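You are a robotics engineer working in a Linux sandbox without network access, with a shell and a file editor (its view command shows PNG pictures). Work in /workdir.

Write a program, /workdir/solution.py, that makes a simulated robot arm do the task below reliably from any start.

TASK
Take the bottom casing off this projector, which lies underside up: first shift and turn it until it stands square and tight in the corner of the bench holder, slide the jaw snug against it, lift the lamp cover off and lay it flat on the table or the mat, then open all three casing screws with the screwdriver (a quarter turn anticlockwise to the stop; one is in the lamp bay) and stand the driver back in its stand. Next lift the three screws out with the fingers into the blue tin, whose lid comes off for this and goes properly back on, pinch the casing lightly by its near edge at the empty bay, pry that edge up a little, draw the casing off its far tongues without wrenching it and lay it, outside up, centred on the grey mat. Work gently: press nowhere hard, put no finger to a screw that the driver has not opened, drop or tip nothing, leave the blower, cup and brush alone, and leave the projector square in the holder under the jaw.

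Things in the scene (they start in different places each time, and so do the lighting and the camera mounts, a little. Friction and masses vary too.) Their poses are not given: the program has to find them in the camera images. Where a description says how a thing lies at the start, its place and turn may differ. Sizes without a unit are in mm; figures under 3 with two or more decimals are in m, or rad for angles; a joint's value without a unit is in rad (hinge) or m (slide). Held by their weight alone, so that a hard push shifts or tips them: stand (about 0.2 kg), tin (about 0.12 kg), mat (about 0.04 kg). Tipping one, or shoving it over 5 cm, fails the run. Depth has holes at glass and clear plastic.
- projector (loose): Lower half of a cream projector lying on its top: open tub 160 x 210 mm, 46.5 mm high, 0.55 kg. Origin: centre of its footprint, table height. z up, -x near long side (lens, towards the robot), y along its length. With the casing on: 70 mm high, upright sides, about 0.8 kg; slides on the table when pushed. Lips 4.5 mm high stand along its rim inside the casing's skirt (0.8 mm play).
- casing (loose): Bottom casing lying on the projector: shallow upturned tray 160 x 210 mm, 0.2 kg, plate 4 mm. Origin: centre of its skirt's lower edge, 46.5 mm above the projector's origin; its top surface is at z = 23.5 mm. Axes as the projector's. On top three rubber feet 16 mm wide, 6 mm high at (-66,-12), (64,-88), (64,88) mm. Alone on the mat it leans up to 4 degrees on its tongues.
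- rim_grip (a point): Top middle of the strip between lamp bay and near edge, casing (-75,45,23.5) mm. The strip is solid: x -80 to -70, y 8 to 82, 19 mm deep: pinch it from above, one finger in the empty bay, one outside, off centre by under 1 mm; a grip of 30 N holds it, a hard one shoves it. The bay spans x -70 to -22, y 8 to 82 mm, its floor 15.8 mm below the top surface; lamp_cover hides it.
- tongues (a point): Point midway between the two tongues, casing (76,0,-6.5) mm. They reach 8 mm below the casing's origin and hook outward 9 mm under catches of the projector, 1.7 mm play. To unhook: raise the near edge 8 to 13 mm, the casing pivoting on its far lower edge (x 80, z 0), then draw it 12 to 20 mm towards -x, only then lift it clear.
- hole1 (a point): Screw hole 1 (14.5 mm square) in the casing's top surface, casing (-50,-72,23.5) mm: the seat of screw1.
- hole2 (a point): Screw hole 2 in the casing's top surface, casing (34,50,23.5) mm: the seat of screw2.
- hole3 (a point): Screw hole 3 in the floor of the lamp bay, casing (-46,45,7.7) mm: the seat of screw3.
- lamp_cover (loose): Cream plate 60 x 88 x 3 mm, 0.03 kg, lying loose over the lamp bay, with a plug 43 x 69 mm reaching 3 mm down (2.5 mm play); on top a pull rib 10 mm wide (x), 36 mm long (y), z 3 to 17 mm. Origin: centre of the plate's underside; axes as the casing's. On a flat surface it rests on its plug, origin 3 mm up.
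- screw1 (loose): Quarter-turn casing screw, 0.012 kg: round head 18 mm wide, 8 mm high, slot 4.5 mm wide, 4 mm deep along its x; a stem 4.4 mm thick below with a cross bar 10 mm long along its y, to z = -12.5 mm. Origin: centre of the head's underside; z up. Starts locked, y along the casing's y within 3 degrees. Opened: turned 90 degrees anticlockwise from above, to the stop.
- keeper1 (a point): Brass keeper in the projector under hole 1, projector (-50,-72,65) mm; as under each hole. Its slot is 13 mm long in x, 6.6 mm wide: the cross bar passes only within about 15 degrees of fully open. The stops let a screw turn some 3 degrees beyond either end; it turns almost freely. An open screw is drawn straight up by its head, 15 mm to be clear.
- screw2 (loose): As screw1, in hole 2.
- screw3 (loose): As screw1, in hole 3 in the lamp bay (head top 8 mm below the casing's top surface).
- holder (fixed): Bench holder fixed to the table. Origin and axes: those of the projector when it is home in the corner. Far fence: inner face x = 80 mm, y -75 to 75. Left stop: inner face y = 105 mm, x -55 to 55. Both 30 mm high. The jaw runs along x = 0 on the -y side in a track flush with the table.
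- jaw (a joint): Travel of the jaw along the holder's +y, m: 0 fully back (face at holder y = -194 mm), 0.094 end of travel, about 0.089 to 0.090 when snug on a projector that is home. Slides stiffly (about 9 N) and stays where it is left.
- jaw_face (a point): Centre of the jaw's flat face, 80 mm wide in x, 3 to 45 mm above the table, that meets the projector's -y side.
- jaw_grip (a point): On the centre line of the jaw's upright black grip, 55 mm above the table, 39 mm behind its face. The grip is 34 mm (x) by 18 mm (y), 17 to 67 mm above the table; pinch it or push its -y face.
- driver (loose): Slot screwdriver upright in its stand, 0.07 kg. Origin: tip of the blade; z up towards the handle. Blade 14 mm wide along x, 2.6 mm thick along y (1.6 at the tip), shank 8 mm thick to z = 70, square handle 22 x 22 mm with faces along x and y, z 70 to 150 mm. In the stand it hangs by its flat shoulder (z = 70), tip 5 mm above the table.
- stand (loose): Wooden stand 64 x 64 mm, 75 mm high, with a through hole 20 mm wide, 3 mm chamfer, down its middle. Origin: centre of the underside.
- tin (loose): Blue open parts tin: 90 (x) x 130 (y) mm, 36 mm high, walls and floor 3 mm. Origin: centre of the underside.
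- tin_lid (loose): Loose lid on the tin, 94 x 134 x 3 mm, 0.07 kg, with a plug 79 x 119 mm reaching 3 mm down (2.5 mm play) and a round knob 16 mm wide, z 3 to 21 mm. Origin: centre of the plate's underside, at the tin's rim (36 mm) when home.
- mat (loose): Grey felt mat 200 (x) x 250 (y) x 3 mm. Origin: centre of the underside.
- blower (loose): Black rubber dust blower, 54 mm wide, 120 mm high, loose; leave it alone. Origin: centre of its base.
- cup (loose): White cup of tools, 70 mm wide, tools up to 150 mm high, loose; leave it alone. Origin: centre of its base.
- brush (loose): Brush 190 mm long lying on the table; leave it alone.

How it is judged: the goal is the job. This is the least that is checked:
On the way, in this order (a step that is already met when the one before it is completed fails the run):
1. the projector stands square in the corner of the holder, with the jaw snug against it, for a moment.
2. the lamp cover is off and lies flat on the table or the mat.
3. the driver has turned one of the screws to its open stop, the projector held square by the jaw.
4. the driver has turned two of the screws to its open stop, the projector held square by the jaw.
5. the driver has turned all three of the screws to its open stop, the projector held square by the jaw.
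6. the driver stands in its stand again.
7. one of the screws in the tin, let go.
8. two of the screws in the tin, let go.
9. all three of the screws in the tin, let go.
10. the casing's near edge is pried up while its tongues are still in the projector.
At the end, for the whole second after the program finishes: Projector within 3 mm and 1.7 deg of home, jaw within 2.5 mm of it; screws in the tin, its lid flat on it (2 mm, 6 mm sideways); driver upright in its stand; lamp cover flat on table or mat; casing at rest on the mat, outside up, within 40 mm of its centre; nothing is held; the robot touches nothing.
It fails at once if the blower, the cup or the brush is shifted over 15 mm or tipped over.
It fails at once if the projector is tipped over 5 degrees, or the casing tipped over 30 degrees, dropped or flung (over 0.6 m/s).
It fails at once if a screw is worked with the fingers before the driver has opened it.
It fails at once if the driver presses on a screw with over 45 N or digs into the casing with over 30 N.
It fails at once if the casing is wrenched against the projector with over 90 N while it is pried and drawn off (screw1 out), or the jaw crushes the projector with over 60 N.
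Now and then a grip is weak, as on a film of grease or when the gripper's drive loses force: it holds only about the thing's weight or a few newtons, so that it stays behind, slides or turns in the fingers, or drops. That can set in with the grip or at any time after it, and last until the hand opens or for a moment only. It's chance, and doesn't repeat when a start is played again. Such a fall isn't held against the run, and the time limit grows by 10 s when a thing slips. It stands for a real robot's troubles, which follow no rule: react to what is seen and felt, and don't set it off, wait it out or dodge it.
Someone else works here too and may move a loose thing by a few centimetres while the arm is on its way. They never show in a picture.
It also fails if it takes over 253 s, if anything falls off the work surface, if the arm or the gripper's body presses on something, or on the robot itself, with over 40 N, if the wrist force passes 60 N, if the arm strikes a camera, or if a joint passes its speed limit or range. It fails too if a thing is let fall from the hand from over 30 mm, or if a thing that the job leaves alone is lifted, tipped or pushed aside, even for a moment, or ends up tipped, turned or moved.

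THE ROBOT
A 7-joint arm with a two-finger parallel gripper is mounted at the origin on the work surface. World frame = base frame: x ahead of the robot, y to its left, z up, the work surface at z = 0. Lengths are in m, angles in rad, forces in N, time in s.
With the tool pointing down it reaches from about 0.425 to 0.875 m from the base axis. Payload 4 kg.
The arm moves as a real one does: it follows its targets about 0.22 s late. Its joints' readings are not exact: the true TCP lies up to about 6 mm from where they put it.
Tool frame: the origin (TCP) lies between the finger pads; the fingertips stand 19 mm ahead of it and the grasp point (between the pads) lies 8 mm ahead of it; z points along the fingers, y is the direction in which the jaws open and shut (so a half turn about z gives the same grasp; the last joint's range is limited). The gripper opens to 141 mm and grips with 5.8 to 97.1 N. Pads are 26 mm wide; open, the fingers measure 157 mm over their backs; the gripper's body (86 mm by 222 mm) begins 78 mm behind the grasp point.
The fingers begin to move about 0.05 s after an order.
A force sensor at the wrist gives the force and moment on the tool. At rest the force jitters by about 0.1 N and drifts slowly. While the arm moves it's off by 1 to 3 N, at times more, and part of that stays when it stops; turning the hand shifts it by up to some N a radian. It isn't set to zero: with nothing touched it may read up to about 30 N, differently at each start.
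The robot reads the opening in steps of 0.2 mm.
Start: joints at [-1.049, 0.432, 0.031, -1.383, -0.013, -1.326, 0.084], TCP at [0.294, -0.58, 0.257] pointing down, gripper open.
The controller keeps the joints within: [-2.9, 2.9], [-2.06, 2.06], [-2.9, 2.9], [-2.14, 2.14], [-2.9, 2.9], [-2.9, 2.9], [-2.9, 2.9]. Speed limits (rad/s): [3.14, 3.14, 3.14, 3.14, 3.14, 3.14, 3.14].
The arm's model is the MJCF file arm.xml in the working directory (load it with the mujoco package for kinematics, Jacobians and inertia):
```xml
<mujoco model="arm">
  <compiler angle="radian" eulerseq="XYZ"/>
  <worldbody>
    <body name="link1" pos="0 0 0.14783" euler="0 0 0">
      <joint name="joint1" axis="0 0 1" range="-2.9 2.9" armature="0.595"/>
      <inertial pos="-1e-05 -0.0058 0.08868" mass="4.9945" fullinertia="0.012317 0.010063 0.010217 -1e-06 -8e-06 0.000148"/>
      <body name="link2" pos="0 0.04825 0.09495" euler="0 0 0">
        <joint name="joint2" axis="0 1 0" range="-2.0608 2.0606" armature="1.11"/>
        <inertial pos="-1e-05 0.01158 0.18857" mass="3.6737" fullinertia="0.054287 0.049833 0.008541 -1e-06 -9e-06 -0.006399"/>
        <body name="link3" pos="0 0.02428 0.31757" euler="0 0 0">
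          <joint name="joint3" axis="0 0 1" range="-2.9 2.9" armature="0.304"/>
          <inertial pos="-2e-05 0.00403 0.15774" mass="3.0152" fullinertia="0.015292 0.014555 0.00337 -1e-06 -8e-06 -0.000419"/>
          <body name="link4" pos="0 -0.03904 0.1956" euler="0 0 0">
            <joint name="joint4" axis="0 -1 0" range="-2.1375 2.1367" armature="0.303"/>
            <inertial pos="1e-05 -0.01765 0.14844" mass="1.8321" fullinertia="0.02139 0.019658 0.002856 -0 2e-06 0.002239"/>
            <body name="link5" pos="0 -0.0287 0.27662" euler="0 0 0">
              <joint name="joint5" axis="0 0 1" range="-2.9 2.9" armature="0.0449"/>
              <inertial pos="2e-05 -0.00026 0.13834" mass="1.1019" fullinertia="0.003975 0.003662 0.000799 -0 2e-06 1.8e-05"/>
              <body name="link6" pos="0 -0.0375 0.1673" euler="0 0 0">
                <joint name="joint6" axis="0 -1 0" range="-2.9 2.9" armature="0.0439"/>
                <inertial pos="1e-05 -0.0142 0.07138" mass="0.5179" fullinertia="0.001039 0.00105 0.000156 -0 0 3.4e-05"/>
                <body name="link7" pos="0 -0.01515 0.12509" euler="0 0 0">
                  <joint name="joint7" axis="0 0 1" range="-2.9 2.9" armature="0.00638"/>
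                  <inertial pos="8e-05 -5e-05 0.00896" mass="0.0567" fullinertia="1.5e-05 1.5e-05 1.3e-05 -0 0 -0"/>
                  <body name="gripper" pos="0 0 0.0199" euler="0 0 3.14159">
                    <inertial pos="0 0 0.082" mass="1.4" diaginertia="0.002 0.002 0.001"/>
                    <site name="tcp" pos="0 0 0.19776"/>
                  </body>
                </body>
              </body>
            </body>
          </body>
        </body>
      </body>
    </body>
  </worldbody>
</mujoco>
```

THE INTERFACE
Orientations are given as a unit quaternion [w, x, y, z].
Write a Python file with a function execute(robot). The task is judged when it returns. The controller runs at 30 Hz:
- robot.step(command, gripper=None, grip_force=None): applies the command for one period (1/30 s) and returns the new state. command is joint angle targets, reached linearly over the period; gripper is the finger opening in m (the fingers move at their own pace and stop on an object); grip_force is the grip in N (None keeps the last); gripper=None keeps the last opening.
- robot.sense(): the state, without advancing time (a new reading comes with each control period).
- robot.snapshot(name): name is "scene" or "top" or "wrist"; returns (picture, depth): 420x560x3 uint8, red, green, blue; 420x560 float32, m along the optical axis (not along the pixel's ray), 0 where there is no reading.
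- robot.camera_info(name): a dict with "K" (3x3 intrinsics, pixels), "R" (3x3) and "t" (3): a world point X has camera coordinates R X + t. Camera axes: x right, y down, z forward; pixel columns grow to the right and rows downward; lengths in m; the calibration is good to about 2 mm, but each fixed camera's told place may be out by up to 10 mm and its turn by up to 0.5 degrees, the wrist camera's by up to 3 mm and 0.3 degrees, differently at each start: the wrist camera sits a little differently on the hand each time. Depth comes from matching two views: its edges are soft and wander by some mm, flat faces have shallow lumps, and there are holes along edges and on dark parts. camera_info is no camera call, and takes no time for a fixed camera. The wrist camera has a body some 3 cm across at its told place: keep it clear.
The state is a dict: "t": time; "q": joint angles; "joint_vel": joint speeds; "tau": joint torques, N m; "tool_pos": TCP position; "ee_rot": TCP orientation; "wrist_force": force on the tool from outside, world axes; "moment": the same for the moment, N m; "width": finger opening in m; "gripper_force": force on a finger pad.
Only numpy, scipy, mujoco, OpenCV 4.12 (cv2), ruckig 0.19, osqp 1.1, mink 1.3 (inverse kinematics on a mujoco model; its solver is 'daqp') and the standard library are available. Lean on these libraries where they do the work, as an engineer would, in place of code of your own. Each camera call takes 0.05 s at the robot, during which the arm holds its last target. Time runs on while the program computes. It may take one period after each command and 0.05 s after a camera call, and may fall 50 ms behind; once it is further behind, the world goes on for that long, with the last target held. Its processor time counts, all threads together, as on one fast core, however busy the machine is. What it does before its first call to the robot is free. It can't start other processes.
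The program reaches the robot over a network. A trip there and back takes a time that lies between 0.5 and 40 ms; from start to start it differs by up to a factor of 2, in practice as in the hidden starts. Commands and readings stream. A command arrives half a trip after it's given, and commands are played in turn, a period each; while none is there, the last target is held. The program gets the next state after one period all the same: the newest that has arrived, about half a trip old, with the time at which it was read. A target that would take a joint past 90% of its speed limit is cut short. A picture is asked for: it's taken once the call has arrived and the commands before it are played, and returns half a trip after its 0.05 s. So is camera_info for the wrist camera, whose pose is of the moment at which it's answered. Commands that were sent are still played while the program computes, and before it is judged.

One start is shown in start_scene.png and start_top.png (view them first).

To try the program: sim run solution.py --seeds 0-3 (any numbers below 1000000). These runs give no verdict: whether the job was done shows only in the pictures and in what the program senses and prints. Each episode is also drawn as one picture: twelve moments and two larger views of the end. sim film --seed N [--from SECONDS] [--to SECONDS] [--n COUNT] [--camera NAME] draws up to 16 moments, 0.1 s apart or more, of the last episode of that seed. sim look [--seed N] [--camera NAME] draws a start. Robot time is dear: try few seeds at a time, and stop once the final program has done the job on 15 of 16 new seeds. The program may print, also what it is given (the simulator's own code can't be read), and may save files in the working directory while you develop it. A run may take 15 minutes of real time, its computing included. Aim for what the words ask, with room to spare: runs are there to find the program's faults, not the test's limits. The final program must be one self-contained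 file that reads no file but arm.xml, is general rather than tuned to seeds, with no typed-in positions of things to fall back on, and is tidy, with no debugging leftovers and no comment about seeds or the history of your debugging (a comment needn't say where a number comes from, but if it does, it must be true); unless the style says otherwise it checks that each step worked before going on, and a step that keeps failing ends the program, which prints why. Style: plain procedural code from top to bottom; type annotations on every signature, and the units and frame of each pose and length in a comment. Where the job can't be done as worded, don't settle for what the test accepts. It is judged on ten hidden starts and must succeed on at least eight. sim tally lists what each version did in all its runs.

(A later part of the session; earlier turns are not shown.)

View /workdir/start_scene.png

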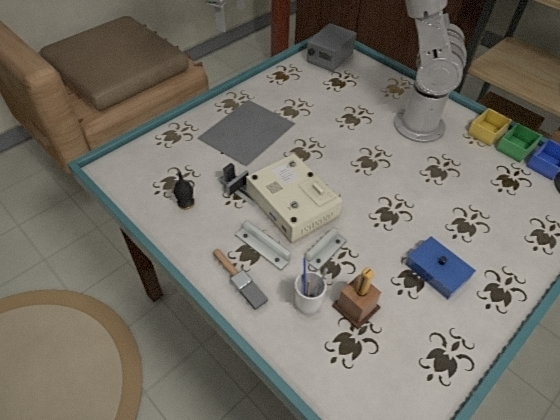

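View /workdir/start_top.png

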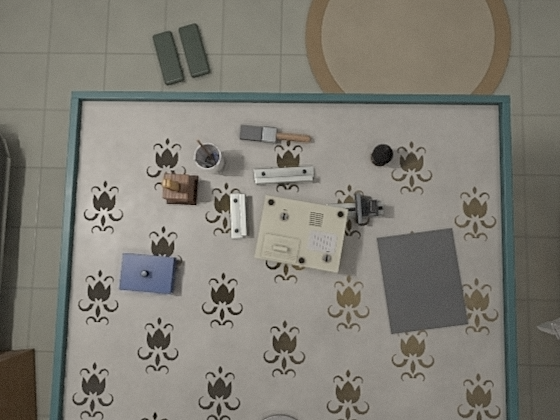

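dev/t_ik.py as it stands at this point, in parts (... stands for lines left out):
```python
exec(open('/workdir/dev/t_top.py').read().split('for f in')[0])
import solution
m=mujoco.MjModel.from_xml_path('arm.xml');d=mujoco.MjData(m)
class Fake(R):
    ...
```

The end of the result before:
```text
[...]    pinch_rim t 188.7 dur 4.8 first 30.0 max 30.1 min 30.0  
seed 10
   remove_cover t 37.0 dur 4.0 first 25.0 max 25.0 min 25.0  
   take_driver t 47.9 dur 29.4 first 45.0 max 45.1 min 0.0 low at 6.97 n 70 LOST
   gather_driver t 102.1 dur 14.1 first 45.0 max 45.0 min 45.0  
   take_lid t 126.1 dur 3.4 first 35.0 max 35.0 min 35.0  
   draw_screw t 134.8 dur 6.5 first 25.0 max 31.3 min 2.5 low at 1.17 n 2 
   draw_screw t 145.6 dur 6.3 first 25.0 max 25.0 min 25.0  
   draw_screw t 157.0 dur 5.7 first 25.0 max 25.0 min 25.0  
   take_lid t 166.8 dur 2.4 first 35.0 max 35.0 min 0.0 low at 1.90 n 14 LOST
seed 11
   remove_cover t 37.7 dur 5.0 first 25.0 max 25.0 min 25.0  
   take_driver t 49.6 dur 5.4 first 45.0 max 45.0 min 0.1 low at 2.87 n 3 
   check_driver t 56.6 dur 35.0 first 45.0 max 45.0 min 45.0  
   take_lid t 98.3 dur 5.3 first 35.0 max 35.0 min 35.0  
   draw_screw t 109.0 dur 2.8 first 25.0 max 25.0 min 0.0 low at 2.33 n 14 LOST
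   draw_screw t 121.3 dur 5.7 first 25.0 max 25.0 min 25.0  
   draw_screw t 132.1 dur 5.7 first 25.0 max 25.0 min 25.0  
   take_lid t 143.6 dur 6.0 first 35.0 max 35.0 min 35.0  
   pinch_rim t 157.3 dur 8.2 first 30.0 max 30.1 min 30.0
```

```bash
cd /workdir && cp solution.py dev/solution_before_tidy.py && cat > /tmp/a.py <<'E'
"""Take the bottom casing off a projector.

Lengths are in m, angles in rad, forces in N and times in s, bare numbers included.

A pose is an array [x, y, z, yaw, tilt_x, tilt_y] (m, rad): a turn by yaw about z, then a tilt by
the rotation vector (tilt_x, tilt_y, 0). Poses and points are in the world (robot base) frame unless
a comment names another. Offsets given to at() are in the frame of its first argument, and those
given to raised() are along the world's z. Things have the frames of the task's description. The
hand frame has its origin midway between the fingertips, z towards the wrist, x towards the wrist
camera and y along the jaws' travel.

Each step checks its own result and raises Fault if it is wrong; attempt() then starts the step
again from what is seen, and ends the program if it keeps failing.
"""
from collections import deque
from collections.abc import Callable
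from contextlib import suppress
from dataclasses import dataclass, field
from typing import Any

import cv2
import mink
import mujoco
import numpy as np
import ruckig
from scipy.optimize import least_squares
from scipy.spatial import KDTree
from scipy.spatial.transform import Rotation

Array = np.ndarray
Box = tuple[float, ...]  # m, in a named frame: least x, most x, least y, most y and perhaps lowest z

QUARTER = np.pi / 2  # rad
TRIES = 5

# The robot.
PERIOD = 1 / 30  # s
TIP_TO_TCP = 0.019  # m along the hand's z
TIP_TO_WRIST = 0.362  # m along the hand's z, to the axis of joint 6
SHOULDER_HEIGHT = 0.243  # m, world z of the axis of joint 2
LEAST_SPAN = 0.480  # m from shoulder to wrist with the elbow nearly folded
EASY_REACH = (0.475, 0.705)  # m from the base axis, for an upright hand on the table
HAND_TO_TOOL = Rotation.from_euler("x", np.pi)
PAD_HALF_WIDTH = 0.013  # m along the hand's x
FULL_OPENING = 0.140  # m along the hand's y
BODY = (-0.043, 0.043, -0.111, 0.111, 0.089)  # m, hand frame: box round the gripper's body
FAST, CARRY, BRISK, SLOW, CREEP = 0.45, 0.25, 0.12, 0.04, 0.010  # m/s
BUMP = 20.0  # N, a change of wrist force that halts a free move
WEAK_GRIP = 10.0  # N on a pad, below which a hold is not trusted
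STICTION = np.array([0.0, 0.003, 0.0, 0.003, 0.0, 0.0011, 0.0])  # rad of lead that frees a joint
SERVO_MEMORY = 0.22  # s in which a joint's servo takes its friction over

# The casing; m, casing frame unless noted.
CASING_Z = 0.0465  # world z of the casing's origin on the projector
CASING_TOP = 0.0235
HALF_WIDTH, HALF_LENGTH = 0.080, 0.105  # along x and y; the projector's too
FEET = np.array([[-0.066, -0.012], [0.064, -0.088], [0.064, 0.088]])
FOOT_RISE = 0.0043  # middle of a foot's black part above the top surface
SEATS = np.array([[-0.050, -0.072, 0.0235], [0.034, 0.050, 0.0235], [-0.046, 0.045, 0.0077]])
SCREW_ORDER = (1, 2, 0)  # rows of SEATS
COVER_TOP = (-0.046, 0.045, 0.0265)
RIM_GRIP = (-0.075, 0.045, 0.0235)
RIM_DEPTH = 0.0135  # of the fingertips below the top when they pinch the rim
DRAW = 0.014  # towards -x, off the tongues
PRY_ANGLE = 0.068  # rad about the far lower edge, which raises the near edge 11 mm

# The other things; m, each in its own frame.
HEAD_HEIGHT, SLOT_DEPTH = 0.008, 0.004  # of a screw
SCREW_AREA = 2.3e-4  # m^2 that a lying screw covers
DRIVER_TOP, DRIVER_GRIP, DRIVER_SHOULDER = 0.150, 0.082, 0.070  # above the tip
DRIVER_HANDLE, HANDLE_HALF_WIDTH = 0.110, 0.011  # the handle's middle above the tip, and half its side
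RIB_HEIGHT = 0.014  # above the lamp cover's top face
TIN_RIM, TIN_FLOOR, LID_PLATE = 0.036, 0.003, 0.003  # heights
TIN_PLACES = ((0.015, -0.028), (0.015, 0.028), (-0.015, 0.0))  # x, y at which the screws are put
FENCE_HEIGHT, FENCE_THICKNESS = 0.030, 0.014  # of the holder's fence and stop
JAW_OPEN, JAW_BACK = -0.194, 0.048  # holder y of the open jaw's face; from there to the grip's back

# Sizes of things as obstacles on the table; m, own frame: x, y and height.
PROJECTOR_SIZE = (0.160, 0.210, 0.088)
COVER_SIZE = (0.060, 0.088, 0.020)
STAND_SIZE = (0.080, 0.080, 0.075)
HANDLE_SIZE = (0.044, 0.044, 0.155)
TIN_SIZE = (0.094, 0.134, 0.057)
OPEN_TIN_SIZE = (0.094, 0.134, TIN_RIM)
LID_SIZE = (0.094, 0.134, 0.024)
MAT_SIZE = (0.200, 0.250, 0.003)

# Boxes round held things; m, hand frame.
COVER_CARGO = (-0.044, 0.044, -0.030, 0.030, -0.008)
LID_CARGO = (-0.070, 0.070, -0.080, 0.080, -0.009)
SCREW_CARGO = (-0.012, 0.012, -0.012, 0.012, -0.014)
CASING_CARGO = (-0.150, 0.060, -0.155, 0.005, -0.025)

# Finger openings with which things are approached and let go; m along the hand's y.
COVER_OPENING, DRIVER_OPENING, LID_OPENING, SCREW_OPENING, RIM_OPENING = 0.035, 0.045, 0.040, 0.036, 0.028


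class Fault(Exception):
    """A step did not have the effect that it should."""


@dataclass
class Arm:
    """The robot, its inverse kinematics, its wrist camera's calibration and what it holds."""

    robot: Any
    joints: mink.Configuration
    tasks: list[mink.Task]
    limits: list[mink.Limit]
    state: dict[str, Any]
    target: Array  # commanded hand pose (m, rad; world)
    lens: Array  # wrist camera's intrinsics (pixels)
    eye: Array  # wrist camera's place (m; hand frame)
    gaze: Array  # rotation matrix from camera axes to hand axes
    holding: bool = False
    grip: Array | None = None  # pose of the held driver or lid (m, rad; hand frame)
    lost_at: Array | None = None  # hand pose at which a thing slipped out (m, rad; world)
    heading: Array = field(default_factory=lambda: np.zeros(7))  # -1 to 1, the way each joint last turned
    taken_up: Array = field(default_factory=lambda: np.zeros(7))  # the part of it that the servo has learnt
    loads: deque = field(default_factory=lambda: deque(maxlen=4))  # latest wrist loads (N, N m; world)


@dataclass
class View:
    """One picture, with its depth turned into points."""

    rgb: Array
    points: Array  # per pixel (m; world), NaN where there is no reading
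    height: Array  # per pixel above the table (m), NaN without a reading and on the hand
    lens: Array  # intrinsics (pixels)
    eye: Array  # camera's place (m; world)
    gaze: Array  # rotation matrix from camera axes to world axes
    hand: Array  # pose of the hand (m, rad; world)


@dataclass
class Bench:
    """What is known of the scene."""

    table: Array  # x and y of points on bare table (m; world)
    landmark: Array  # pose of the casing's top as the top camera first saw it (m, rad; world)
    poses: dict[str, Array] = field(default_factory=dict)  # last seen pose of each thing (m, rad; world)
    solids: dict[str, Array] = field(default_factory=dict)  # points on top of obstacles (m; world)
    top_error: Array = field(default_factory=lambda: np.zeros(6))  # top camera's pose error (m, rad; world)
    stored: list[int] = field(default_factory=list)  # screws that lie in the tin


def require(condition: bool, complaint: str) -> None:
    """Raise a Fault unless the condition holds."""
    if not condition:
        raise Fault(complaint)


# ------------------------------------------------------------------------------------ geometry

def pose_of(x: float, y: float, z: float, yaw: float = 0.0) -> Array:
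    """An upright pose (m, rad; in the frame of the arguments)."""
    return np.array([x, y, z, yaw, 0.0, 0.0])


def upright(pose: Array) -> Array:
    """The pose (m, rad; any frame) without its tilt."""
    return pose_of(*pose[:4])


def rotation(pose: Array) -> Rotation:
    """The rotation of a pose (m, rad; any frame)."""
    return Rotation.from_rotvec([pose[4], pose[5], 0.0]) * Rotation.from_rotvec([0.0, 0.0, pose[3]])


def nearest_turn(angle: float, wanted: float, symmetry: float = 2 * np.pi) -> float:
    """The angle, give or take multiples of symmetry, that is closest to the wanted one (rad)."""
    return angle - symmetry * round((angle - wanted) / symmetry)


def tilt_of(axis: Array) -> Array:
    """The tilt (tilt_x, tilt_y; rad) that takes the world's z to a world direction."""
    lean = np.hypot(axis[0], axis[1])
    return np.array([-axis[1], axis[0]]) * np.arctan2(lean, axis[2]) / max(lean, 1e-12)


def to_pose(place: Array, turn: Rotation, yaw_near: float) -> Array:
    """The pose (m, rad; world) with this place and rotation whose yaw is closest to yaw_near."""
    tilt = tilt_of(turn.as_matrix()[:, 2])
    yaw = (Rotation.from_rotvec([*tilt, 0.0]).inv() * turn).as_rotvec()[2]
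    return np.array([*place, nearest_turn(yaw, yaw_near), *tilt])


def at(frame: Array, x: float = 0.0, y: float = 0.0, z: float = 0.0, turn: float = 0.0) -> Array:
    """The pose (m, rad; world) at x, y, z (m) in a frame, turned (rad) about the frame's z."""
    return frame + np.array([*rotation(frame).apply([x, y, z]), turn, 0.0, 0.0])


def raised(pose: Array, rise: float) -> Array:
    """The pose (m, rad; world) moved by rise (m) along the world's z."""
    return pose + pose_of(0.0, 0.0, rise)


def at_height(pose: Array, z: float) -> Array:
    """The pose (m, rad; world) moved straight up or down to a world z (m)."""
    return raised(pose, z - pose[2])


def local(frame: Array, points: Array) -> Array:
    """World points (m) in the coordinates of a frame (m, rad; world)."""
    return (points - frame[:3]) @ rotation(frame).as_matrix()


def apart(one: Array, other: Array) -> float:
    """Horizontal distance (m) between two world poses or points."""
    return float(np.linalg.norm(one[:2] - other[:2]))


def bearing(pose: Array) -> float:
    """Direction (rad; world) in which a world pose lies from the robot's base."""
    return float(np.arctan2(pose[1], pose[0]))


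def swung(pose: Array, pivot: Array, angle: float) -> Array:
    """The pose swung by an angle about the y axis of the pivot frame (all m, rad; world)."""
    swing = Rotation.from_rotvec(rotation(pivot).apply([0.0, angle, 0.0]))
    return to_pose(pivot[:3] + swing.apply(pose[:3] - pivot[:3]), swing * rotation(pose), pose[3])


def hand_for(thing: Array, grip: Array) -> Array:
    """The hand pose that brings a thing to a pose (m, rad; world); grip is its pose in the hand frame."""
    turn = rotation(thing) * rotation(grip).inv()
    return to_pose(thing[:3] - turn.apply(grip[:3]), turn, thing[3] - grip[3])


def between(start: Array, goal: Array, share: float) -> Array:
    """The pose (m, rad; world) a share of the way along a straight line, bent round the robot's base."""
    pose = start + share * (goal - start)
    least = min(np.linalg.norm(start[:2]), np.linalg.norm(goal[:2]), EASY_REACH[0])
    pose[:2] *= max(1.0, least / np.linalg.norm(pose[:2]))
    return pose


def leaning(pose: Array) -> Array:
    """The hand pose (m, rad; world), with the wrist leant outwards if the elbow cannot fold enough for it."""
    radius = np.linalg.norm(pose[:2])
    least = np.sqrt(max(LEAST_SPAN**2 - (pose[2] + TIP_TO_WRIST - SHOULDER_HEIGHT) ** 2, 0.0))
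    lean = max(least - radius, 0.0) / TIP_TO_WRIST
    return np.array([*pose[:4], -pose[1] / radius * lean, pose[0] / radius * lean])


# -------------------------------------------------------------------------------------- motion

def hand_pose(state: dict[str, Any], yaw_near: float) -> Array:
    """The hand pose (m, rad; world) in a state of the robot."""
    turn = Rotation.from_quat(state["ee_rot"], scalar_first=True) * HAND_TO_TOOL
    return to_pose(state["tool_pos"] - turn.apply([0.0, 0.0, TIP_TO_TCP]), turn, yaw_near)


def measured(arm: Arm) -> Array:
    """The hand pose (m, rad; world) by the latest joint readings."""
    return hand_pose(arm.state, arm.target[3])


def connect(robot: Any) -> Arm:
    """Set up the inverse kinematics and read where the wrist camera is said to sit."""
    model = mujoco.MjModel.from_xml_path("arm.xml")
    joints = mink.Configuration(model)
    follow = mink.FrameTask("tcp", "site", position_cost=1.0, orientation_cost=0.5)
    elbow_up = mink.PostureTask(model, cost=np.array([0, 0, 0.05, 0, 0, 0, 0]))
    limits = [mink.ConfigurationLimit(model, min_distance_from_limits=0.015)]
    camera, state = robot.camera_info("wrist"), robot.sense()
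    joints.update(state["q"])
    elbow_up.set_target(state["q"])
    hand = hand_pose(state, 0.0)
    eye = local(hand, -camera["R"].T @ camera["t"])
    gaze = rotation(hand).as_matrix().T @ camera["R"].T
    return Arm(robot, joints, [follow, elbow_up], limits, state, hand, np.array(camera["K"]), eye, gaze)


def step(arm: Arm, pose: Array, opening: float | None = None, force: float | None = None) -> None:
    """Command a hand pose (m, rad; world), and perhaps the fingers' opening (m) and force (N), for a period.

    A joint that reverses sticks for a while, which bends the hand's path, so it gets a brief lead.
    """
    before = arm.joints.q.copy()
    turn = rotation(pose)
    tcp = pose[:3] + turn.apply([0.0, 0.0, TIP_TO_TCP])
    tool = mink.SO3.from_matrix((turn * HAND_TO_TOOL).as_matrix())
    arm.tasks[0].set_target(mink.SE3.from_rotation_and_translation(tool, tcp))
    for _ in range(2):
        change = mink.solve_ik(arm.joints, arm.tasks, 1.0, "daqp", 1e-9, limits=arm.limits)
        arm.joints.integrate_inplace(change, 1.0)
    arm.target = pose.copy()
    arm.heading = np.clip(arm.heading + (arm.joints.q - before) / 0.0005, -1.0, 1.0)
    lead = STICTION * (arm.heading - arm.taken_up)
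    arm.taken_up += (arm.heading - arm.taken_up) * PERIOD / SERVO_MEMORY
    arm.state = arm.robot.step(arm.joints.q + lead, opening, force)
    arm.loads.append(np.r_[arm.state["wrist_force"], arm.state["moment"]])
    if arm.holding and arm.state["width"] < 0.002:  # m: the fingers have shut on nothing
        arm.holding, arm.lost_at = False, measured(arm)


def load(arm: Arm) -> Array:
    """Wrist force (N) and moment (N m) in world axes, smoothed and not set to zero."""
    return np.mean(arm.loads, axis=0)


def arrived(arm: Arm, tolerance: float) -> bool:
    """Whether the hand is within a tolerance (m, and ten times as many rad) of its target."""
    lag = measured(arm) - arm.target
    return max(np.linalg.norm(lag[:3]), 0.1 * np.linalg.norm(lag[3:])) < tolerance


def settle(arm: Arm, tolerance: float = 0.0005) -> None:
    """Wait for the hand to come within a tolerance (m) of its target and the base joint to stop swinging."""
    for _ in range(40):
        step(arm, arm.target)
        if arrived(arm, tolerance) and abs(arm.state["joint_vel"][0]) < 16 * tolerance:
            return


def move(arm: Arm, goal: Array, speed: float, halt: Callable[[], bool]) -> bool:
    """Move the hand to a pose (m, rad; world) at a speed (m/s); True if it was halted on the way."""
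    start, way = arm.target, goal - arm.target
    distance = np.linalg.norm(way[:3])
    length = max(distance, 0.2 * abs(way[3]) + 0.4 * distance, 0.6 * np.linalg.norm(way[4:]), 1e-6)  # m
    request, profile = ruckig.InputParameter(1), ruckig.Trajectory(1)
    request.current_position, request.target_position = [0.0], [length]
    request.max_velocity, request.max_acceleration, request.max_jerk = [speed], [1.4], [16.0]
    ruckig.Ruckig(1).calculate(request, profile)
    for time in np.arange(PERIOD, profile.duration + PERIOD, PERIOD):
        step(arm, between(start, goal, profile.at_time(min(time, profile.duration))[0][0] / length))
        if halt():
            step(arm, np.r_[measured(arm)[:4], arm.target[4:]])
            return True
    return False


def go(arm: Arm, goal: Array, speed: float = FAST, limit: float = BUMP) -> None:
    """Move the hand to a pose (m, rad; world), meeting no force over the limit (N) and losing nothing."""
    require(arm.lost_at is None, "it slipped out of the fingers")
    before = arm.state["wrist_force"]
    bumped = move(arm, goal, min(speed, CARRY) if arm.holding else speed,
                  lambda: np.linalg.norm(arm.state["wrist_force"] - before) > limit)
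    require(not bumped, "the hand met something on its way")
    require(arm.lost_at is None, "it slipped out of the fingers")


def press(arm: Arm, force: float, *legs: tuple[Array, float]) -> bool:
    """Move through legs, each a hand pose (m, rad; world) and a speed (m/s); True if a force (N) stops it."""
    rest, way = load(arm), (legs[-1][0] - arm.target)[:3]

    def resisted() -> bool:
        return (rest[:3] - arm.state["wrist_force"]) @ way > force * np.linalg.norm(way)

    if any(move(arm, goal, speed, resisted) for goal, speed in legs):
        return True
    for _ in range(12):
        if move(arm, *legs[-1], resisted):
            return True
        if arrived(arm, 0.001):
            break
    return False


def set_fingers(arm: Arm, opening: float, wait: bool = False) -> None:
    """Send the fingers to an opening (m), and perhaps wait until they are there."""
    arm.holding = False
    step(arm, arm.target, opening)
    for _ in range(40 if wait else 0):
        if abs(arm.state["width"] - opening) < 0.003:
            return
        step(arm, arm.target)


def pinch(arm: Arm, widths: tuple[float, float], force: float) -> None:
    """Close the fingers with a force (N) on a thing within the widths (m), giving way to where it stands."""
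    settle(arm)
    rest, opening = load(arm), arm.state["width"]
    step(arm, arm.target, 0.0, force)
    readings = deque([np.inf] * 4, maxlen=4)
    for count in range(45):
        step(arm, arm.target)
        readings.append(arm.state["width"])
        if count > 7 and max(readings) - min(readings) < 0.0003:
            break
    if not widths[0] < arm.state["width"] < widths[1]:
        set_fingers(arm, opening, wait=True)
        raise Fault("the fingers missed their hold")
    arm.holding, arm.lost_at = True, None
    for _ in range(20):
        sideways = rotation(arm.target).inv().apply(arm.state["wrist_force"] - rest[:3])[1]  # N, hand y
        if abs(sideways) < 1.5:
            break
        step(arm, at(arm.target, y=np.clip(sideways, -8.0, 8.0) * 1.5e-5))


def firm(arm: Arm) -> bool:
    """Whether a thing is held and the pads still press on it."""
    return arm.holding and arm.state["gripper_force"] > WEAK_GRIP


def reach_for(arm: Arm, grasp: Array, opening: float, clear: float) -> None:
    """Bring the fingers, at an opening (m), to a pose (m, rad; world) from clear (m) before it."""
    set_fingers(arm, opening)
    go(arm, at(grasp, z=clear))
    set_fingers(arm, opening, wait=True)
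    settle(arm, 0.004)
    go(arm, grasp, BRISK, 8.0)


def set_down(arm: Arm, pose: Array) -> None:
    """Lower what is held until it rests, which is expected with the hand at the pose (m, rad; world)."""
    if arm.target[2] > pose[2] + 0.025 or apart(arm.target, pose) > 0.0005:
        go(arm, raised(pose, 0.020))
    settle(arm, 0.002)
    press(arm, 3.0, (raised(pose, 0.002), SLOW), (raised(pose, -0.006), CREEP))


def let_go(arm: Arm, opening: float, rise: float) -> None:
    """Send the fingers to an opening (m) and draw them back by rise (m) along the hand's z."""
    set_fingers(arm, opening, wait=True)
    go(arm, at(arm.target, z=rise))


def put_back(arm: Arm, back: Array, opening: float) -> None:
    """Lower what is held towards the hand pose (m, rad; world) that it came from, and open (m) the hand."""
    if arm.holding:
        press(arm, 6.0, (back, 0.025))
    set_fingers(arm, opening, wait=True)


def check_hold(arm: Arm, back: Array, opening: float) -> None:
    """If the hold on a thing just lifted from a hand pose (m, rad; world) feels weak, put it back."""
    if not firm(arm):
        put_back(arm, back, opening)
        raise Fault("the grip is weak")


# ----------------------------------------------------------------------------------- clearance

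def note(bench: Bench, name: str, pose: Array, size: tuple[float, float, float]) -> None:
    """Remember a thing's pose (m, rad; world), and count it as an obstacle of that size (m; own frame)."""
    xs, ys = (np.linspace(-side / 2, side / 2, int(side / 0.01) + 2) for side in size[:2])
    grid = np.array([(x, y, size[2]) for x in xs for y in ys])
    bench.poses[name] = pose
    bench.solids[name] = Rotation.from_rotvec([0.0, 0.0, pose[3]]).apply(grid) + [*pose[:2], 0.0]


def obstacles(bench: Bench) -> Array:
    """All points on top of obstacles (m; world)."""
    return np.vstack(list(bench.solids.values()))


def gaps(points: Array, pose: Array, box: Box) -> Array:
    """Horizontal distance (m) of world points from a box in the frame of a pose (m, rad; world)."""
    inside = local(upright(pose), points)[:, :2]
    beyond = np.maximum(np.array([box[0], box[2]]) - inside, inside - np.array([box[1], box[3]]))
    return np.linalg.norm(np.maximum(beyond, 0.0), axis=1)


def travel(arm: Arm, bench: Bench, goal: Array, cargo: Box | None = None) -> None:
    """Go to a hand pose (m, rad; world) just over everything; cargo is the box (hand frame) of what is held."""
    side_room, headroom = 0.025, 0.012  # m, horizontal and vertical
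    reach = arm.state["width"] / 2 + 0.012  # m along the hand's y, to a finger's back
    fingers = (-PAD_HALF_WIDTH, PAD_HALF_WIDTH, -reach, reach, 0.0)
    points = obstacles(bench)
    points = points[np.linalg.norm(points[:, :2] - (arm.target + goal)[:2] / 2, axis=1)
                    < apart(arm.target, goal) / 2 + 0.25]
    cruise = 0.0  # m, world z
    for share in np.linspace(0.0, 1.0, 12):
        pose = between(arm.target, goal, share)
        for box in filter(None, (BODY, fingers, cargo)):
            under = points[gaps(points, pose, box) < side_room, 2]
            cruise = max(cruise, under.max(initial=0.0) - box[4] + headroom)
    if cruise > arm.target[2]:
        go(arm, at_height(arm.target, cruise))
    if cruise > goal[2]:
        go(arm, at_height(goal, cruise))
    go(arm, goal)


def body_room(bench: Bench, pose: Array) -> float:
    """Horizontal room (m, up to 0.03) round the gripper's body with the hand at a pose (m, rad; world)."""
    points = obstacles(bench)
    return gaps(points[points[:, 2] > pose[2] + BODY[4] - 0.01], pose, BODY).min(initial=0.03)


def roomiest(bench: Bench, pose: Array) -> Array:
    """The hand pose (m, rad; world), turned as little as it takes to leave room round the gripper's body."""
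    options = [at(pose, turn=turn) for turn in np.radians([0, 10, -10, 20, -20, 30, -30])]
    return max(options, key=lambda option: body_room(bench, option))


def free_spot(bench: Bench, near: Array, radius: float) -> Array:
    """The hand pose on bare table closest to another (m, rad; world) with room for a thing of a radius (m)."""
    reach = np.linalg.norm(bench.table, axis=1)
    spots = bench.table[(reach > EASY_REACH[0]) & (reach < EASY_REACH[1]) & (bench.table[:, 0] > 0.2)]
    room, _ = KDTree(obstacles(bench)[:, :2]).query(spots)
    for spot in sorted(spots[room > radius + 0.025], key=lambda spot: apart(spot, near)):
        if body_room(bench, pose_of(*spot, 0.0, near[3])) >= 0.03:
            return pose_of(*spot, 0.0, near[3])
    raise Fault("there is no free place on the table")


# ------------------------------------------------------------------------------------ pictures

def fit_plane(points: Array) -> Array:
    """(a, b, c) of the plane z = a x + b y + c through most of the points (m; their frame)."""
    points = points[:: len(points) // 2000 + 1].astype(float)
    terms = np.c_[points[:, :2], np.ones(len(points))]
    plane = np.array([0.0, 0.0, np.median(points[:, 2])])
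    for _ in range(4):
        errors = abs(terms @ plane - points[:, 2])
        close = errors <= 2.5 * np.median(errors) + 1e-4
        plane = np.linalg.lstsq(terms[close], points[close, 2])[0]
    return plane


def over(points: Array, plane: Array) -> Array:
    """Height (m) of points over a plane in the same frame."""
    return points[..., 2] - points[..., 0] * plane[0] - points[..., 1] * plane[1] - plane[2]


def grown(mask: Array, pixels: int) -> Array:
    """The mask, widened by so many pixels all round."""
    return cv2.dilate(mask.astype(np.uint8), np.ones((2 * pixels + 1,) * 2, np.uint8)) > 0


def unproject(depth: Array, lens: Array, eye: Array, gaze: Array) -> Array:
    """Per pixel points (m; world) of a depth picture (m along the optical axis); the camera is as in View."""
    depth = cv2.medianBlur(depth, 3)
    depth[depth == 0] = np.nan
    rows, columns = np.indices(depth.shape, np.float32)
    scaled = np.dstack([columns * depth, rows * depth, depth])
    return cv2.transform(scaled, np.c_[gaze @ np.linalg.inv(lens), eye])


def look(arm: Arm) -> View:
    """A picture from the wrist, once the arm is still."""
    settle(arm)
    rgb, depth = arm.robot.snapshot("wrist")
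    hand = hand_pose(arm.robot.sense(), arm.target[3])
    turn = rotation(hand).as_matrix()
    eye, gaze = hand[:3] + turn @ arm.eye, turn @ arm.gaze
    points = unproject(depth, arm.lens, eye, gaze)
    on_hand = grown(points[..., 2] > hand[2] - 0.003, 4)
    table = points[::3, ::3][~on_hand[::3, ::3] & (abs(points[::3, ::3, 2]) < 0.012)]
    height = over(points, fit_plane(table) if len(table) > 1500 else np.zeros(3))
    return View(rgb, points, np.where(on_hand, np.nan, height), arm.lens, eye, gaze, hand)


def look_down(arm: Arm) -> View:
    """A picture from the top camera, levelled so that the table lies at world z = 0."""
    rgb, depth = arm.robot.snapshot("top")
    camera = arm.robot.camera_info("top")
    eye, gaze = -camera["R"].T @ camera["t"], camera["R"].T
    points = unproject(depth, camera["K"], eye, gaze)
    plane = fit_plane(points[abs(points[..., 2]) < 0.025])
    gaze = Rotation.from_rotvec([-plane[1], plane[0], 0.0]).as_matrix() @ gaze
    eye = eye - [0.0, 0.0, plane @ [*eye[:2], 1.0]]
    points = unproject(depth, camera["K"], eye, gaze)
    return View(rgb, points, points[..., 2], camera["K"], eye, gaze, measured(arm))


def on_plane(view: View, pixels: Array, z: float) -> Array:
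    """Points (m; world) at world height z (m) that are seen at the pixels (column, row)."""
    rays = np.c_[pixels, np.ones(len(pixels))] @ (view.gaze @ np.linalg.inv(view.lens)).T
    return view.eye + rays * (z - view.eye[2]) / rays[:, 2:]


def to_pixels(view: View, points: Array) -> Array:
    """Pixels (column, row) at which points (m; world) are seen."""
    seen = (points - view.eye) @ view.gaze @ view.lens.T
    return seen[..., :2] / seen[..., 2:]


def within(view: View, centre: Array, radius: float) -> Array:
    """Mask of the pixels whose points lie within a horizontal radius (m) of a point (m; world)."""
    return np.hypot(view.points[..., 0] - centre[0], view.points[..., 1] - centre[1]) < radius


def blue(view: View) -> Array:
    """Mask of the pixels with the colour of the tin."""
    red, green, blue_part = cv2.split(view.rgb.astype(np.float32))
    return (blue_part > 1.2 * red + 5) & (blue_part > 1.12 * green)


def orange(view: View) -> Array:
    """Mask of the pixels with the colour of the driver's handle."""
    red, _, blue_part = cv2.split(view.rgb.astype(np.float32))
    return red > 1.45 * blue_part + 5


def blobs(mask: Array, thickness: int = 3, least: int = 30) -> list[Array]:
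    """Masks of the connected parts, largest first, but for those thinner or smaller than so many pixels."""
    kernel = cv2.getStructuringElement(cv2.MORPH_ELLIPSE, (thickness, thickness))
    solid = cv2.morphologyEx(mask.astype(np.uint8), cv2.MORPH_OPEN, kernel)
    _, labels, stats, _ = cv2.connectedComponentsWithStats(solid)
    order = 1 + np.argsort(-stats[1:, cv2.CC_STAT_AREA])
    return [labels == label for label in order[:25] if stats[label, cv2.CC_STAT_AREA] >= least]


def bumps(view: View) -> list[tuple[Array, Array]]:
    """Small things that stand out: a mask of each, and the plane (m; world) of what lies round its foot."""
    height = np.nan_to_num(view.height, nan=1.0).astype(np.float32)
    rise = cv2.morphologyEx(height, cv2.MORPH_TOPHAT, np.ones((55, 55), np.uint8))
    found = []
    for blob in blobs((rise > 0.005) & (height < 0.5), least=100):
        ring = grown(blob, 10) & ~grown(blob, 4) & np.isfinite(view.height)
        if blob.sum() < 5000 and ring.sum() > 100:
            found.append((blob, fit_plane(view.points[ring])))
    return found


def outline(view: View, blob: Array, z: float) -> Array:
    """Points (m; world) along the edge of a blob that lies flat at world height z (m)."""
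    contours, _ = cv2.findContours(blob.astype(np.uint8), cv2.RETR_EXTERNAL, cv2.CHAIN_APPROX_NONE)
    return on_plane(view, np.vstack(contours)[:, 0], z)


def fit_rectangle(edge: Array) -> tuple[Array, Array]:
    """Pose (m, rad; frame of the points) and size (m; x the shorter) of the rectangle along the points."""
    centre, size, degrees = cv2.minAreaRect(edge[:, :2].astype(np.float32))
    edge = edge[:: len(edge) // 300 + 1]

    def misfit(guess: Array) -> Array:
        return (abs(local(pose_of(*guess[:2], 0.0, guess[2]), edge)[:, :2]) - guess[3:] / 2).max(axis=1)

    fit = least_squares(misfit, [*centre, np.radians(degrees), *size], loss="cauchy", f_scale=0.001,
                        x_scale=[1, 1, 20, 1, 1], max_nfev=15).x
    yaw = nearest_turn(fit[2] + QUARTER * (fit[3] > fit[4]), 0.0, np.pi)
    return pose_of(*fit[:2], np.median(edge[:, 2]), yaw), np.sort(fit[3:])


def fit_face(view: View, blob: Array, plane: Array) -> tuple[Array, Array]:
    """Pose (m, rad; world) and size (m) of the rectangle that a blob covers on a sloping world plane."""
    rays = outline(view, blob, view.eye[2] - 1.0) - view.eye
    normal = np.array([-plane[0], -plane[1], 1.0])
    edge = view.eye + rays * ((plane[2] - view.eye @ normal) / (rays @ normal))[:, None]
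    frame = np.array([*edge.mean(axis=0), 0.0, *tilt_of(normal)])
    flat, size = fit_rectangle(local(frame, edge))
    return at(frame, *flat[:4]), size


def find_face(view: View, mask: Array, size: tuple[float, float], slack: float, name: str) -> Array:
    """Pose (m, rad; world) of the level rectangle in the mask that has a size, give or take the slack (m)."""
    for blob in blobs(mask):
        z = np.nanmedian(view.points[blob, 2])
        edge = outline(view, blob, z)
        if np.all(abs(np.sort(cv2.minAreaRect(edge[:, :2].astype(np.float32))[1]) - size) < slack):
            return fit_rectangle(edge)[0]
    raise Fault(f"the {name} is not to be seen")


def find_bar(view: View, near: Array, length: float, width: float) -> Array:
    """Pose (m, rad; world) of a black bar, length along x by width (m), within 3 mm of a world point."""
    pitch = 0.0002  # m between samples across the bar
    light = np.log(view.rgb.max(axis=2).astype(np.float32) + 10.0)
    along, across = np.meshgrid(np.linspace(-0.4, 0.4, 17) * length, np.arange(-40, 41) * pitch)
    distance = abs(np.arange(-25, 26) * pitch)
    dark, bright = distance < 0.4 * width, abs(distance - width / 2 - 0.0014) < 0.0009
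    template = bright / bright.sum() - dark / dark.sum()
    grid = np.dstack([along, across, np.zeros_like(along)])

    def contrast(yaw: float) -> Array:
        points = near[:3] + grid @ Rotation.from_rotvec([0.0, 0.0, yaw]).as_matrix().T
        patch = cv2.remap(light, to_pixels(view, points).astype(np.float32), None, cv2.INTER_LINEAR)
        return np.correlate(patch.mean(axis=1), template, "valid")

    def peak(places: Array, values: Array) -> float:
        return np.average(places, weights=np.maximum(values - 0.9 * values.max(), 0.0) + 1e-12)

    rough = max(np.radians(np.arange(-90, 90, 6)), key=lambda yaw: contrast(yaw).max())
    yaws = rough + np.radians(np.arange(-18, 19, 1.5))
    yaw = peak(yaws, np.array([contrast(yaw).max() for yaw in yaws]))
    scores = contrast(yaw)
    require(scores.max() > 0.25, "no slot or stripe is to be seen")
    return at(pose_of(*near[:3], yaw), y=peak(np.arange(-15, 16) * pitch, scores))


# ---------------------------------------------------------------------------- finding the things

def find_feet(view: View) -> Array:
    """Centres (m; world) of the black discs of a foot's size that stand on something raised."""
    radius = 0.0072  # m, of a foot's black part
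    light = cv2.GaussianBlur(view.rgb.mean(axis=2, dtype=np.float32), (0, 0), 0.7)
    backdrop = cv2.morphologyEx(light, cv2.MORPH_CLOSE, np.ones((51, 51), np.uint8))
    feet = []
    for blob in blobs((light < 0.6 * backdrop) & grown(view.height > 0.02, 3), 9, 80):
        ring = grown(blob, 9) & ~grown(blob, 4)
        if np.isnan(view.height[ring]).mean() > 0.25:
            continue
        black, cream = np.percentile(light[blob], 30), np.median(backdrop[blob])
        for disc in blobs(blob & (light < black + 0.2 * (cream - black)), 7, 80)[:1]:
            z = np.nanmedian(view.points[ring, 2]) + FOOT_RISE
            rows, columns = np.nonzero(disc)
            centre = on_plane(view, np.array([[columns.mean(), rows.mean()]]), z)[0]
            radii = np.linalg.norm(outline(view, disc, z) - centre, axis=1)
            if abs(radii.mean() - radius) < 0.001 and radii.std() < 0.0007:
                feet.append(centre)
    return np.array(feet).reshape(-1, 3)


def match_feet(view: View, yaw_near: float) -> tuple[Array, Array]:
    """The feet that are seen, as x and y in the casing frame and as world points (both m)."""
    seen, best = find_feet(view), (np.zeros((0, 2)), np.zeros((0, 3)))
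    for one, other in ((1, 2), (0, 2), (0, 1)):
        span = FEET[other] - FEET[one]
        for first in seen:
            for second in seen:
                yaw = np.angle(complex(*(second - first)[:2]) / complex(*span))
                if (abs(np.linalg.norm(second - first) - np.linalg.norm(span)) < 0.004
                        and abs(nearest_turn(yaw, yaw_near) - yaw_near) < 0.6):
                    frame = at(pose_of(*first, yaw), *-FEET[one])
                    misses, which = KDTree(local(frame, seen)[:, :2]).query(FEET)
                    if (misses < 0.006).sum() > len(best[0]):
                        best = FEET[misses < 0.006], seen[which[misses < 0.006]]
    require(len(best[0]) >= 2, "the casing's feet are not to be seen")
    return best


def find_casing(view: View, yaw_near: float) -> Array:
    """Pose (m, rad; world) of the casing, from its feet and the slope of its top."""
    model, seen = match_feet(view, yaw_near)
    top = within(view, seen.mean(axis=0), 0.12) & (abs(view.points[..., 2] - seen[:, 2].mean()) < 0.02)
    plane = fit_plane(view.points[top & np.isfinite(view.height)])
    tilt = tilt_of(np.array([-plane[0], -plane[1], 1.0]))
    flat = Rotation.from_rotvec([*tilt, 0.0]).inv().apply(seen - seen.mean(axis=0))
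    yaw = np.angle(np.vdot((model - model.mean(axis=0)) @ [1, 1j], flat[:, :2] @ [1, 1j]))
    middle = np.array([*seen.mean(axis=0), yaw, *tilt])
    return at(middle, *-model.mean(axis=0), -CASING_TOP - FOOT_RISE)


def find_casing_sag(view: View) -> Array:
    """How far (m, down the hand's z) the held casing has sunk at the pinch, its far edge and its far end."""
    points = local(view.hand, view.points[::2, ::2]).reshape(-1, 3)
    points = points[np.all(abs(points - (0.0, -0.10, 0.0)) < (0.055, 0.04, 0.045), axis=1)]
    require(len(points) > 500, "the casing is not to be seen in the fingers")
    places = np.array([[0.0, 0.0, RIM_DEPTH], [0.0, CASING_CARGO[2], RIM_DEPTH], [CASING_CARGO[0], 0.0, RIM_DEPTH]])
    return over(places, fit_plane(points))


def find_holder(view: View) -> Array:
    """Pose (m, rad; world) of the holder, from the tops of its fence and stop."""
    tops = abs(view.height - FENCE_HEIGHT) < 0.003
    fence = find_face(view, tops, (FENCE_THICKNESS, 0.150), 0.008, "holder's fence")
    stop = find_face(view, tops, (FENCE_THICKNESS, 0.110), 0.008, "holder's stop")
    holder = at(fence, -HALF_WIDTH - FENCE_THICKNESS / 2, 0.0, -FENCE_HEIGHT)
    stop_y = HALF_LENGTH + FENCE_THICKNESS / 2  # m, holder frame
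    require(apart(at(holder, y=stop_y), stop) < 0.005, "the holder's fence and stop do not agree")
    return at(holder, y=local(holder, stop[:3])[1] - stop_y)


def find_mat(view: View) -> Array:
    """Pose (m, rad; world) of the mat's top: a large patch that is bluer than the table, or a little higher."""
    light = cv2.GaussianBlur(view.rgb.astype(np.float32), (0, 0), 1.5) + 1.0
    low = abs(view.height - 0.002) < 0.008
    blueness = light[..., 2] / light[..., 0]
    blueness /= np.median(blueness[low][::7])
    thickness = cv2.blur(np.where(low, view.height, 0.0), (9, 9))
    for cue in (blueness > 1.05, blueness > 1.025, blueness > 1.012, thickness > MAT_SIZE[2] / 2):
        for blob in blobs(low & cue, 9, 1500):
            pose, size = fit_rectangle(outline(view, blob, MAT_SIZE[2]))
            if np.all(abs(size - MAT_SIZE[:2]) < 0.012):
                return pose
    raise Fault("the mat is not to be seen")


def find_cover(view: View, near: Array) -> Array:
    """Pose (m, rad; world) of the middle of the lamp cover's top face, from the rib closest to a pose."""
    rib_size = (0.010, 0.036)  # m, cover x and y
    found = []
    for blob, plane in bumps(view):
        for top in blobs(blob & (abs(over(view.points, plane) - RIB_HEIGHT) < 0.002), least=60)[:1]:
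            rib, size = fit_face(view, top, plane + [0.0, 0.0, RIB_HEIGHT])
            if np.all(abs(size - rib_size) < 0.004):
                found.append(at(rib, z=-RIB_HEIGHT))
    require(len(found) > 0, "the lamp cover is not to be seen")
    return min(found, key=lambda pose: apart(pose, near))


def find_screw(view: View, seat: Array) -> Array:
    """Pose of the top of the screw on a seat (both m, rad; world), x along its slot."""
    head_width, slot_width = 0.018, 0.0045  # m
    around = within(view, seat, head_width) & np.isfinite(view.height)
    require(around.sum() > 300, "a screw's seat is hidden")
    z = np.percentile(view.points[around, 2], 35) + HEAD_HEIGHT
    head = around & (abs(view.points[..., 2] - z) < 0.0025) & ~grown(view.points[..., 2] > z + 0.005, 2)
    require(len(blobs(head)) > 0, "a screw is not on its seat")
    centre, radius = cv2.minEnclosingCircle(outline(view, sum(blobs(head)) > 0, z)[:, :2].astype(np.float32))
    require(abs(2 * radius - head_width) < 0.003, "a screw is not on its seat")
    return find_bar(view, np.array([*centre, z]), head_width, slot_width)


def find_loose_screws(view: View, bench: Bench) -> list[Array]:
    """Hand poses (m, rad; world) on the ground round things of a fallen screw's size, across the head if free."""
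    fingers = (-0.014, 0.014, -0.025, 0.025)  # m, hand frame
    found = []
    for blob, plane in bumps(view):
        rise = over(view.points, plane)
        points = view.points[blob & (rise > 0.004)]
        if len(points) < 60 or not 0.007 < np.percentile(rise[blob], 90) < 0.024:
            continue
        centre, size, _ = cv2.minAreaRect(points[:, :2].astype(np.float32))
        if min(size) < 0.011 or max(size) > 0.028:
            continue
        head = points[points[:, 2] >= np.percentile(points[:, 2], 70), :2].mean(axis=0) - centre
        ground = pose_of(*centre, plane @ [*centre, 1.0], np.arctan2(head[1], head[0]))
        beside = within(view, ground, 0.04) & ~grown(blob, 3) & np.isfinite(view.height)
        others = view.points[beside & (rise > 0.004)]
        options = [at(ground, turn=turn) for turn in np.radians([0, 90, 20, -20, 70, -70, 45, -45])]
        best = min(options, key=lambda pose: ((gaps(others, pose, fingers) == 0).sum() // 10,
                                              -min(body_room(bench, pose), 0.015)))
        found.append(pose_of(*best[:3], nearest_turn(best[3], 0.0, np.pi)))
    return found


def find_stand(view: View) -> Array:
    """Pose (m, rad; world) of the stand's top."""
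    return find_face(view, abs(view.height - STAND_SIZE[2]) < 0.003, (0.064, 0.064), 0.008, "stand")


def find_driver(view: View) -> Array:
    """Pose (m, rad; world) of the top of the driver in its stand; the stripe on it runs along the blade."""
    high = (abs(view.height - HANDLE_SIZE[2]) < 0.008) & grown(orange(view), 6)
    require(high.sum() > 100, "the driver is not in its stand")
    level = abs(view.height - np.percentile(view.height[high], 60)) < 0.0015
    top = find_face(view, high & level, (0.020, 0.020), 0.006, "driver's handle")
    return find_bar(view, top, 0.018, 0.003)


def find_fallen_driver(view: View, stand: Array) -> Array:
    """Pose (m, rad; world) of the middle of the lying driver's handle: x away from the blade, y level."""
    def frame(along: Array) -> Rotation:
        slope = np.arctan2(along[2], np.hypot(along[0], along[1]))
        return Rotation.from_euler("ZY", [np.arctan2(along[1], along[0]), -slope])

    inside = ~grown(~grown(orange(view), 4), 5)  # with the dark inlay, without the blurred edge
    for blob in blobs(inside & (view.height > 0.008) & ~within(view, stand, 0.048), least=400):
        points = view.points[blob]
        turn = frame(np.linalg.svd(points - points.mean(axis=0), full_matrices=False)[2][0])
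        low, high = np.percentile(turn.inv().apply(points), [1, 99], axis=0)
        if not (0.064 < high[0] - low[0] < 0.090 and 0.015 < high[1] - low[1] < 0.032):
            continue
        middle = turn.apply([*(low + high)[:2] / 2, high[2] - 0.0115])
        x, y, z = np.moveaxis((view.points - middle) @ turn.as_matrix(), 2, 0)  # m, handle frame
        shank = (abs(abs(x) - 0.068) < 0.018) & (abs(y) < 0.007) & (abs(z - 0.003) < 0.006)
        if shank.sum() > 50:
            shank &= np.sign(x) == np.sign(np.median(x[shank]))
            core = np.median(view.points[shank], axis=0) - turn.apply([0.0, 0.0, 0.0025])
            return to_pose(middle, frame(middle - core), 0.0)
    raise Fault("the fallen driver is not to be seen")


def find_driver_grip(view: View) -> Array:
    """Pose (m, rad; hand frame) of the held driver, from the face of its handle towards the camera."""
    points = local(view.hand, view.points[150:]).reshape(-1, 3)
    points = points[np.all(abs(points - (0.0, 0.0, 0.01)) < (0.07, 0.007, 0.075), axis=1)][:, [0, 2]]
    require(len(points) > 500, "the driver is not to be seen in the fingers")

    def face(lean: float) -> Array:
        depth = points @ [np.cos(lean), -np.sin(lean)]
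        counts, edges = np.histogram(depth, 200, (-0.1, 0.1))
        return points[abs(depth - edges[1 + np.argmax(counts[:-1] + counts[1:])]) < 0.001]

    lean = max(np.radians(np.arange(-50, 51, 1.5)), key=lambda lean: len(face(lean)))
    for _ in range(2):
        x, z = face(lean).T
        middle = (z > np.percentile(z, 12)) & (z < np.percentile(z, 85))
        require(middle.sum() > 50, "the driver is not to be seen in the fingers")
        lean = np.arctan(np.polyfit(z[middle], x[middle], 1)[0])
    outwards, along = np.array([np.cos(lean), -np.sin(lean)]), np.array([np.sin(lean), np.cos(lean)])
    top = np.percentile(face(lean) @ along, 98) + 0.0028  # m; the handle's edges are rounded
    tip = outwards * (np.median(face(lean) @ outwards) - HANDLE_HALF_WIDTH) + along * (top - DRIVER_TOP)
    return np.array([tip[0], 0.0, tip[1], 0.0, 0.0, lean])


def find_lid(view: View, near: Array) -> Array:
    """Pose (m, rad; world) of the middle of the lid's top face, within 0.2 m of a pose; it may lean."""
    for blob in blobs(blue(view) & within(view, near, 0.2) & (view.height > 0.003), least=2000):
        points = view.points[blob][:: blob.sum() // 2000 + 1]
        patches = KDTree(points).query_ball_point(points[::50], 0.02)
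        planes = [fit_plane(points[patch]) for patch in patches if len(patch) > 10]
        flush = [abs(over(points, plane)) < 0.001 for plane in planes]
        for on_it in sorted(flush, key=np.sum, reverse=True)[:13:4]:
            plane = fit_plane(points[on_it])
            level = (abs(over(view.points, plane)) < 0.0015) & (view.height > 0.003) & grown(blob, 25)
            for face in blobs(level, 9, 2000)[:1]:
                lid, size = fit_face(view, face, plane)
                if np.all(abs(size - LID_SIZE[:2]) < 0.006):
                    return lid
    raise Fault("the lid is not to be seen")


def find_tin(view: View, near: Array) -> Array:
    """Pose (m, rad; world) of the middle of the open tin's rim, near a pose; one side may be hidden."""
    half = np.array([0.0435, 0.0635])  # m, tin x and y of the middle of its walls
    rim = (abs(view.height - 0.033) < 0.005) & blue(view) & within(view, near, 0.14)
    require(len(blobs(rim)) > 0, "the tin is not to be seen")
    walls = view.points[sum(blobs(rim)) > 0]
    walls = walls[:: len(walls) // 400 + 1]

    def misfit(guess: Array) -> Array:
        return (abs(local(pose_of(*guess[:2], 0.0, guess[2]), walls)[:, :2]) - half).max(axis=1)

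    seen, size = fit_rectangle(walls)
    guesses = [at(seen, *(corner * (size / 2 - sides)), turn=turn)[[0, 1, 3]]
               for corner in np.array([(-1, -1), (-1, 1), (1, -1), (1, 1)])
               for turn, sides in ((0.0, half), (QUARTER, half[::-1]))]
    best = least_squares(misfit, min(guesses, key=lambda guess: abs(misfit(guess)).mean()),
                         loss="cauchy", f_scale=0.0015, x_scale=[1, 1, 20], max_nfev=15)
    tin = pose_of(*best.x[:2], np.median(walls[:, 2]), nearest_turn(best.x[2], 0.0, np.pi))
    on_walls = abs(local(tin, walls)[:, :2]) > half - 0.003
    both_ways = np.all((on_walls & ~on_walls[:, ::-1]).mean(axis=0) > 0.1)
    require(np.mean(abs(best.fun) < 0.003) > 0.85 and both_ways, "the tin is only partly to be seen")
    return raised(tin, TIN_RIM - np.median(view.height[rim]))


def count_screws(view: View, tin: Array) -> int:
    """How many screws lie in the tin, whose rim is at a pose (m, rad; world), by the area that they cover."""
    inside = np.all(abs(local(tin, view.points)[..., :2]) < (0.040, 0.060), axis=2)
    covered = inside & ~blue(view) & (abs(view.height - 0.016) < 0.011)
    pixel = ((view.eye[2] - tin[2] + 0.025) / view.lens[0, 0]) ** 2  # m^2
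    return sum(round(blob.sum() * pixel / SCREW_AREA) for blob in blobs(covered))


# ------------------------------------------------------------------------------- looking around

def sight(arm: Arm, bench: Bench, guess: Array, viewpoint: Callable[[Array], Array],
          find: Callable[[View, Array], Array], cargo: Box | None = None) -> Array:
    """Pose (m, rad; world) of a thing seen from close by, followed from higher up if not at its guessed pose.

    viewpoint gives the hand pose from which a thing at a pose is seen well.
    """
    rise = 0.0  # m, world z
    for _ in range(5):
        travel(arm, bench, raised(viewpoint(guess), rise), cargo)
        try:
            found = find(look(arm), guess)
        except Fault:
            if rise > 0.0:
                raise
            rise = 0.11
            if not arm.holding:
                set_fingers(arm, FULL_OPENING)
            continue
        if rise == 0.0 and apart(found, guess) < 0.02:
            return found
        guess, rise = found, 0.0
    raise Fault("it cannot be seen from close by")


def search(arm: Arm, bench: Bench, places: list[Array], find: Callable[[View], Array]) -> Array:
    """Pose of a fallen thing, looked for from high over each of the places in turn (all m, rad; world)."""
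    set_fingers(arm, FULL_OPENING)
    for turn in (0.0, QUARTER):
        for place in places:
            travel(arm, bench, pose_of(*place[:2], 0.22, turn))
            with suppress(Fault):
                return find(look(arm))
    raise Fault("what fell is not to be seen")


def last_known(arm: Arm, bench: Bench, name: str) -> Array:
    """Pose (m, rad; world) at which to look for a thing: where it slipped out, or else where it lay."""
    if arm.lost_at is not None:
        bench.poses[name], arm.lost_at = pose_of(*arm.lost_at[:3], bench.poses[name][3]), None
    return bench.poses[name]


def note_loose_things(view: View, bench: Bench) -> None:
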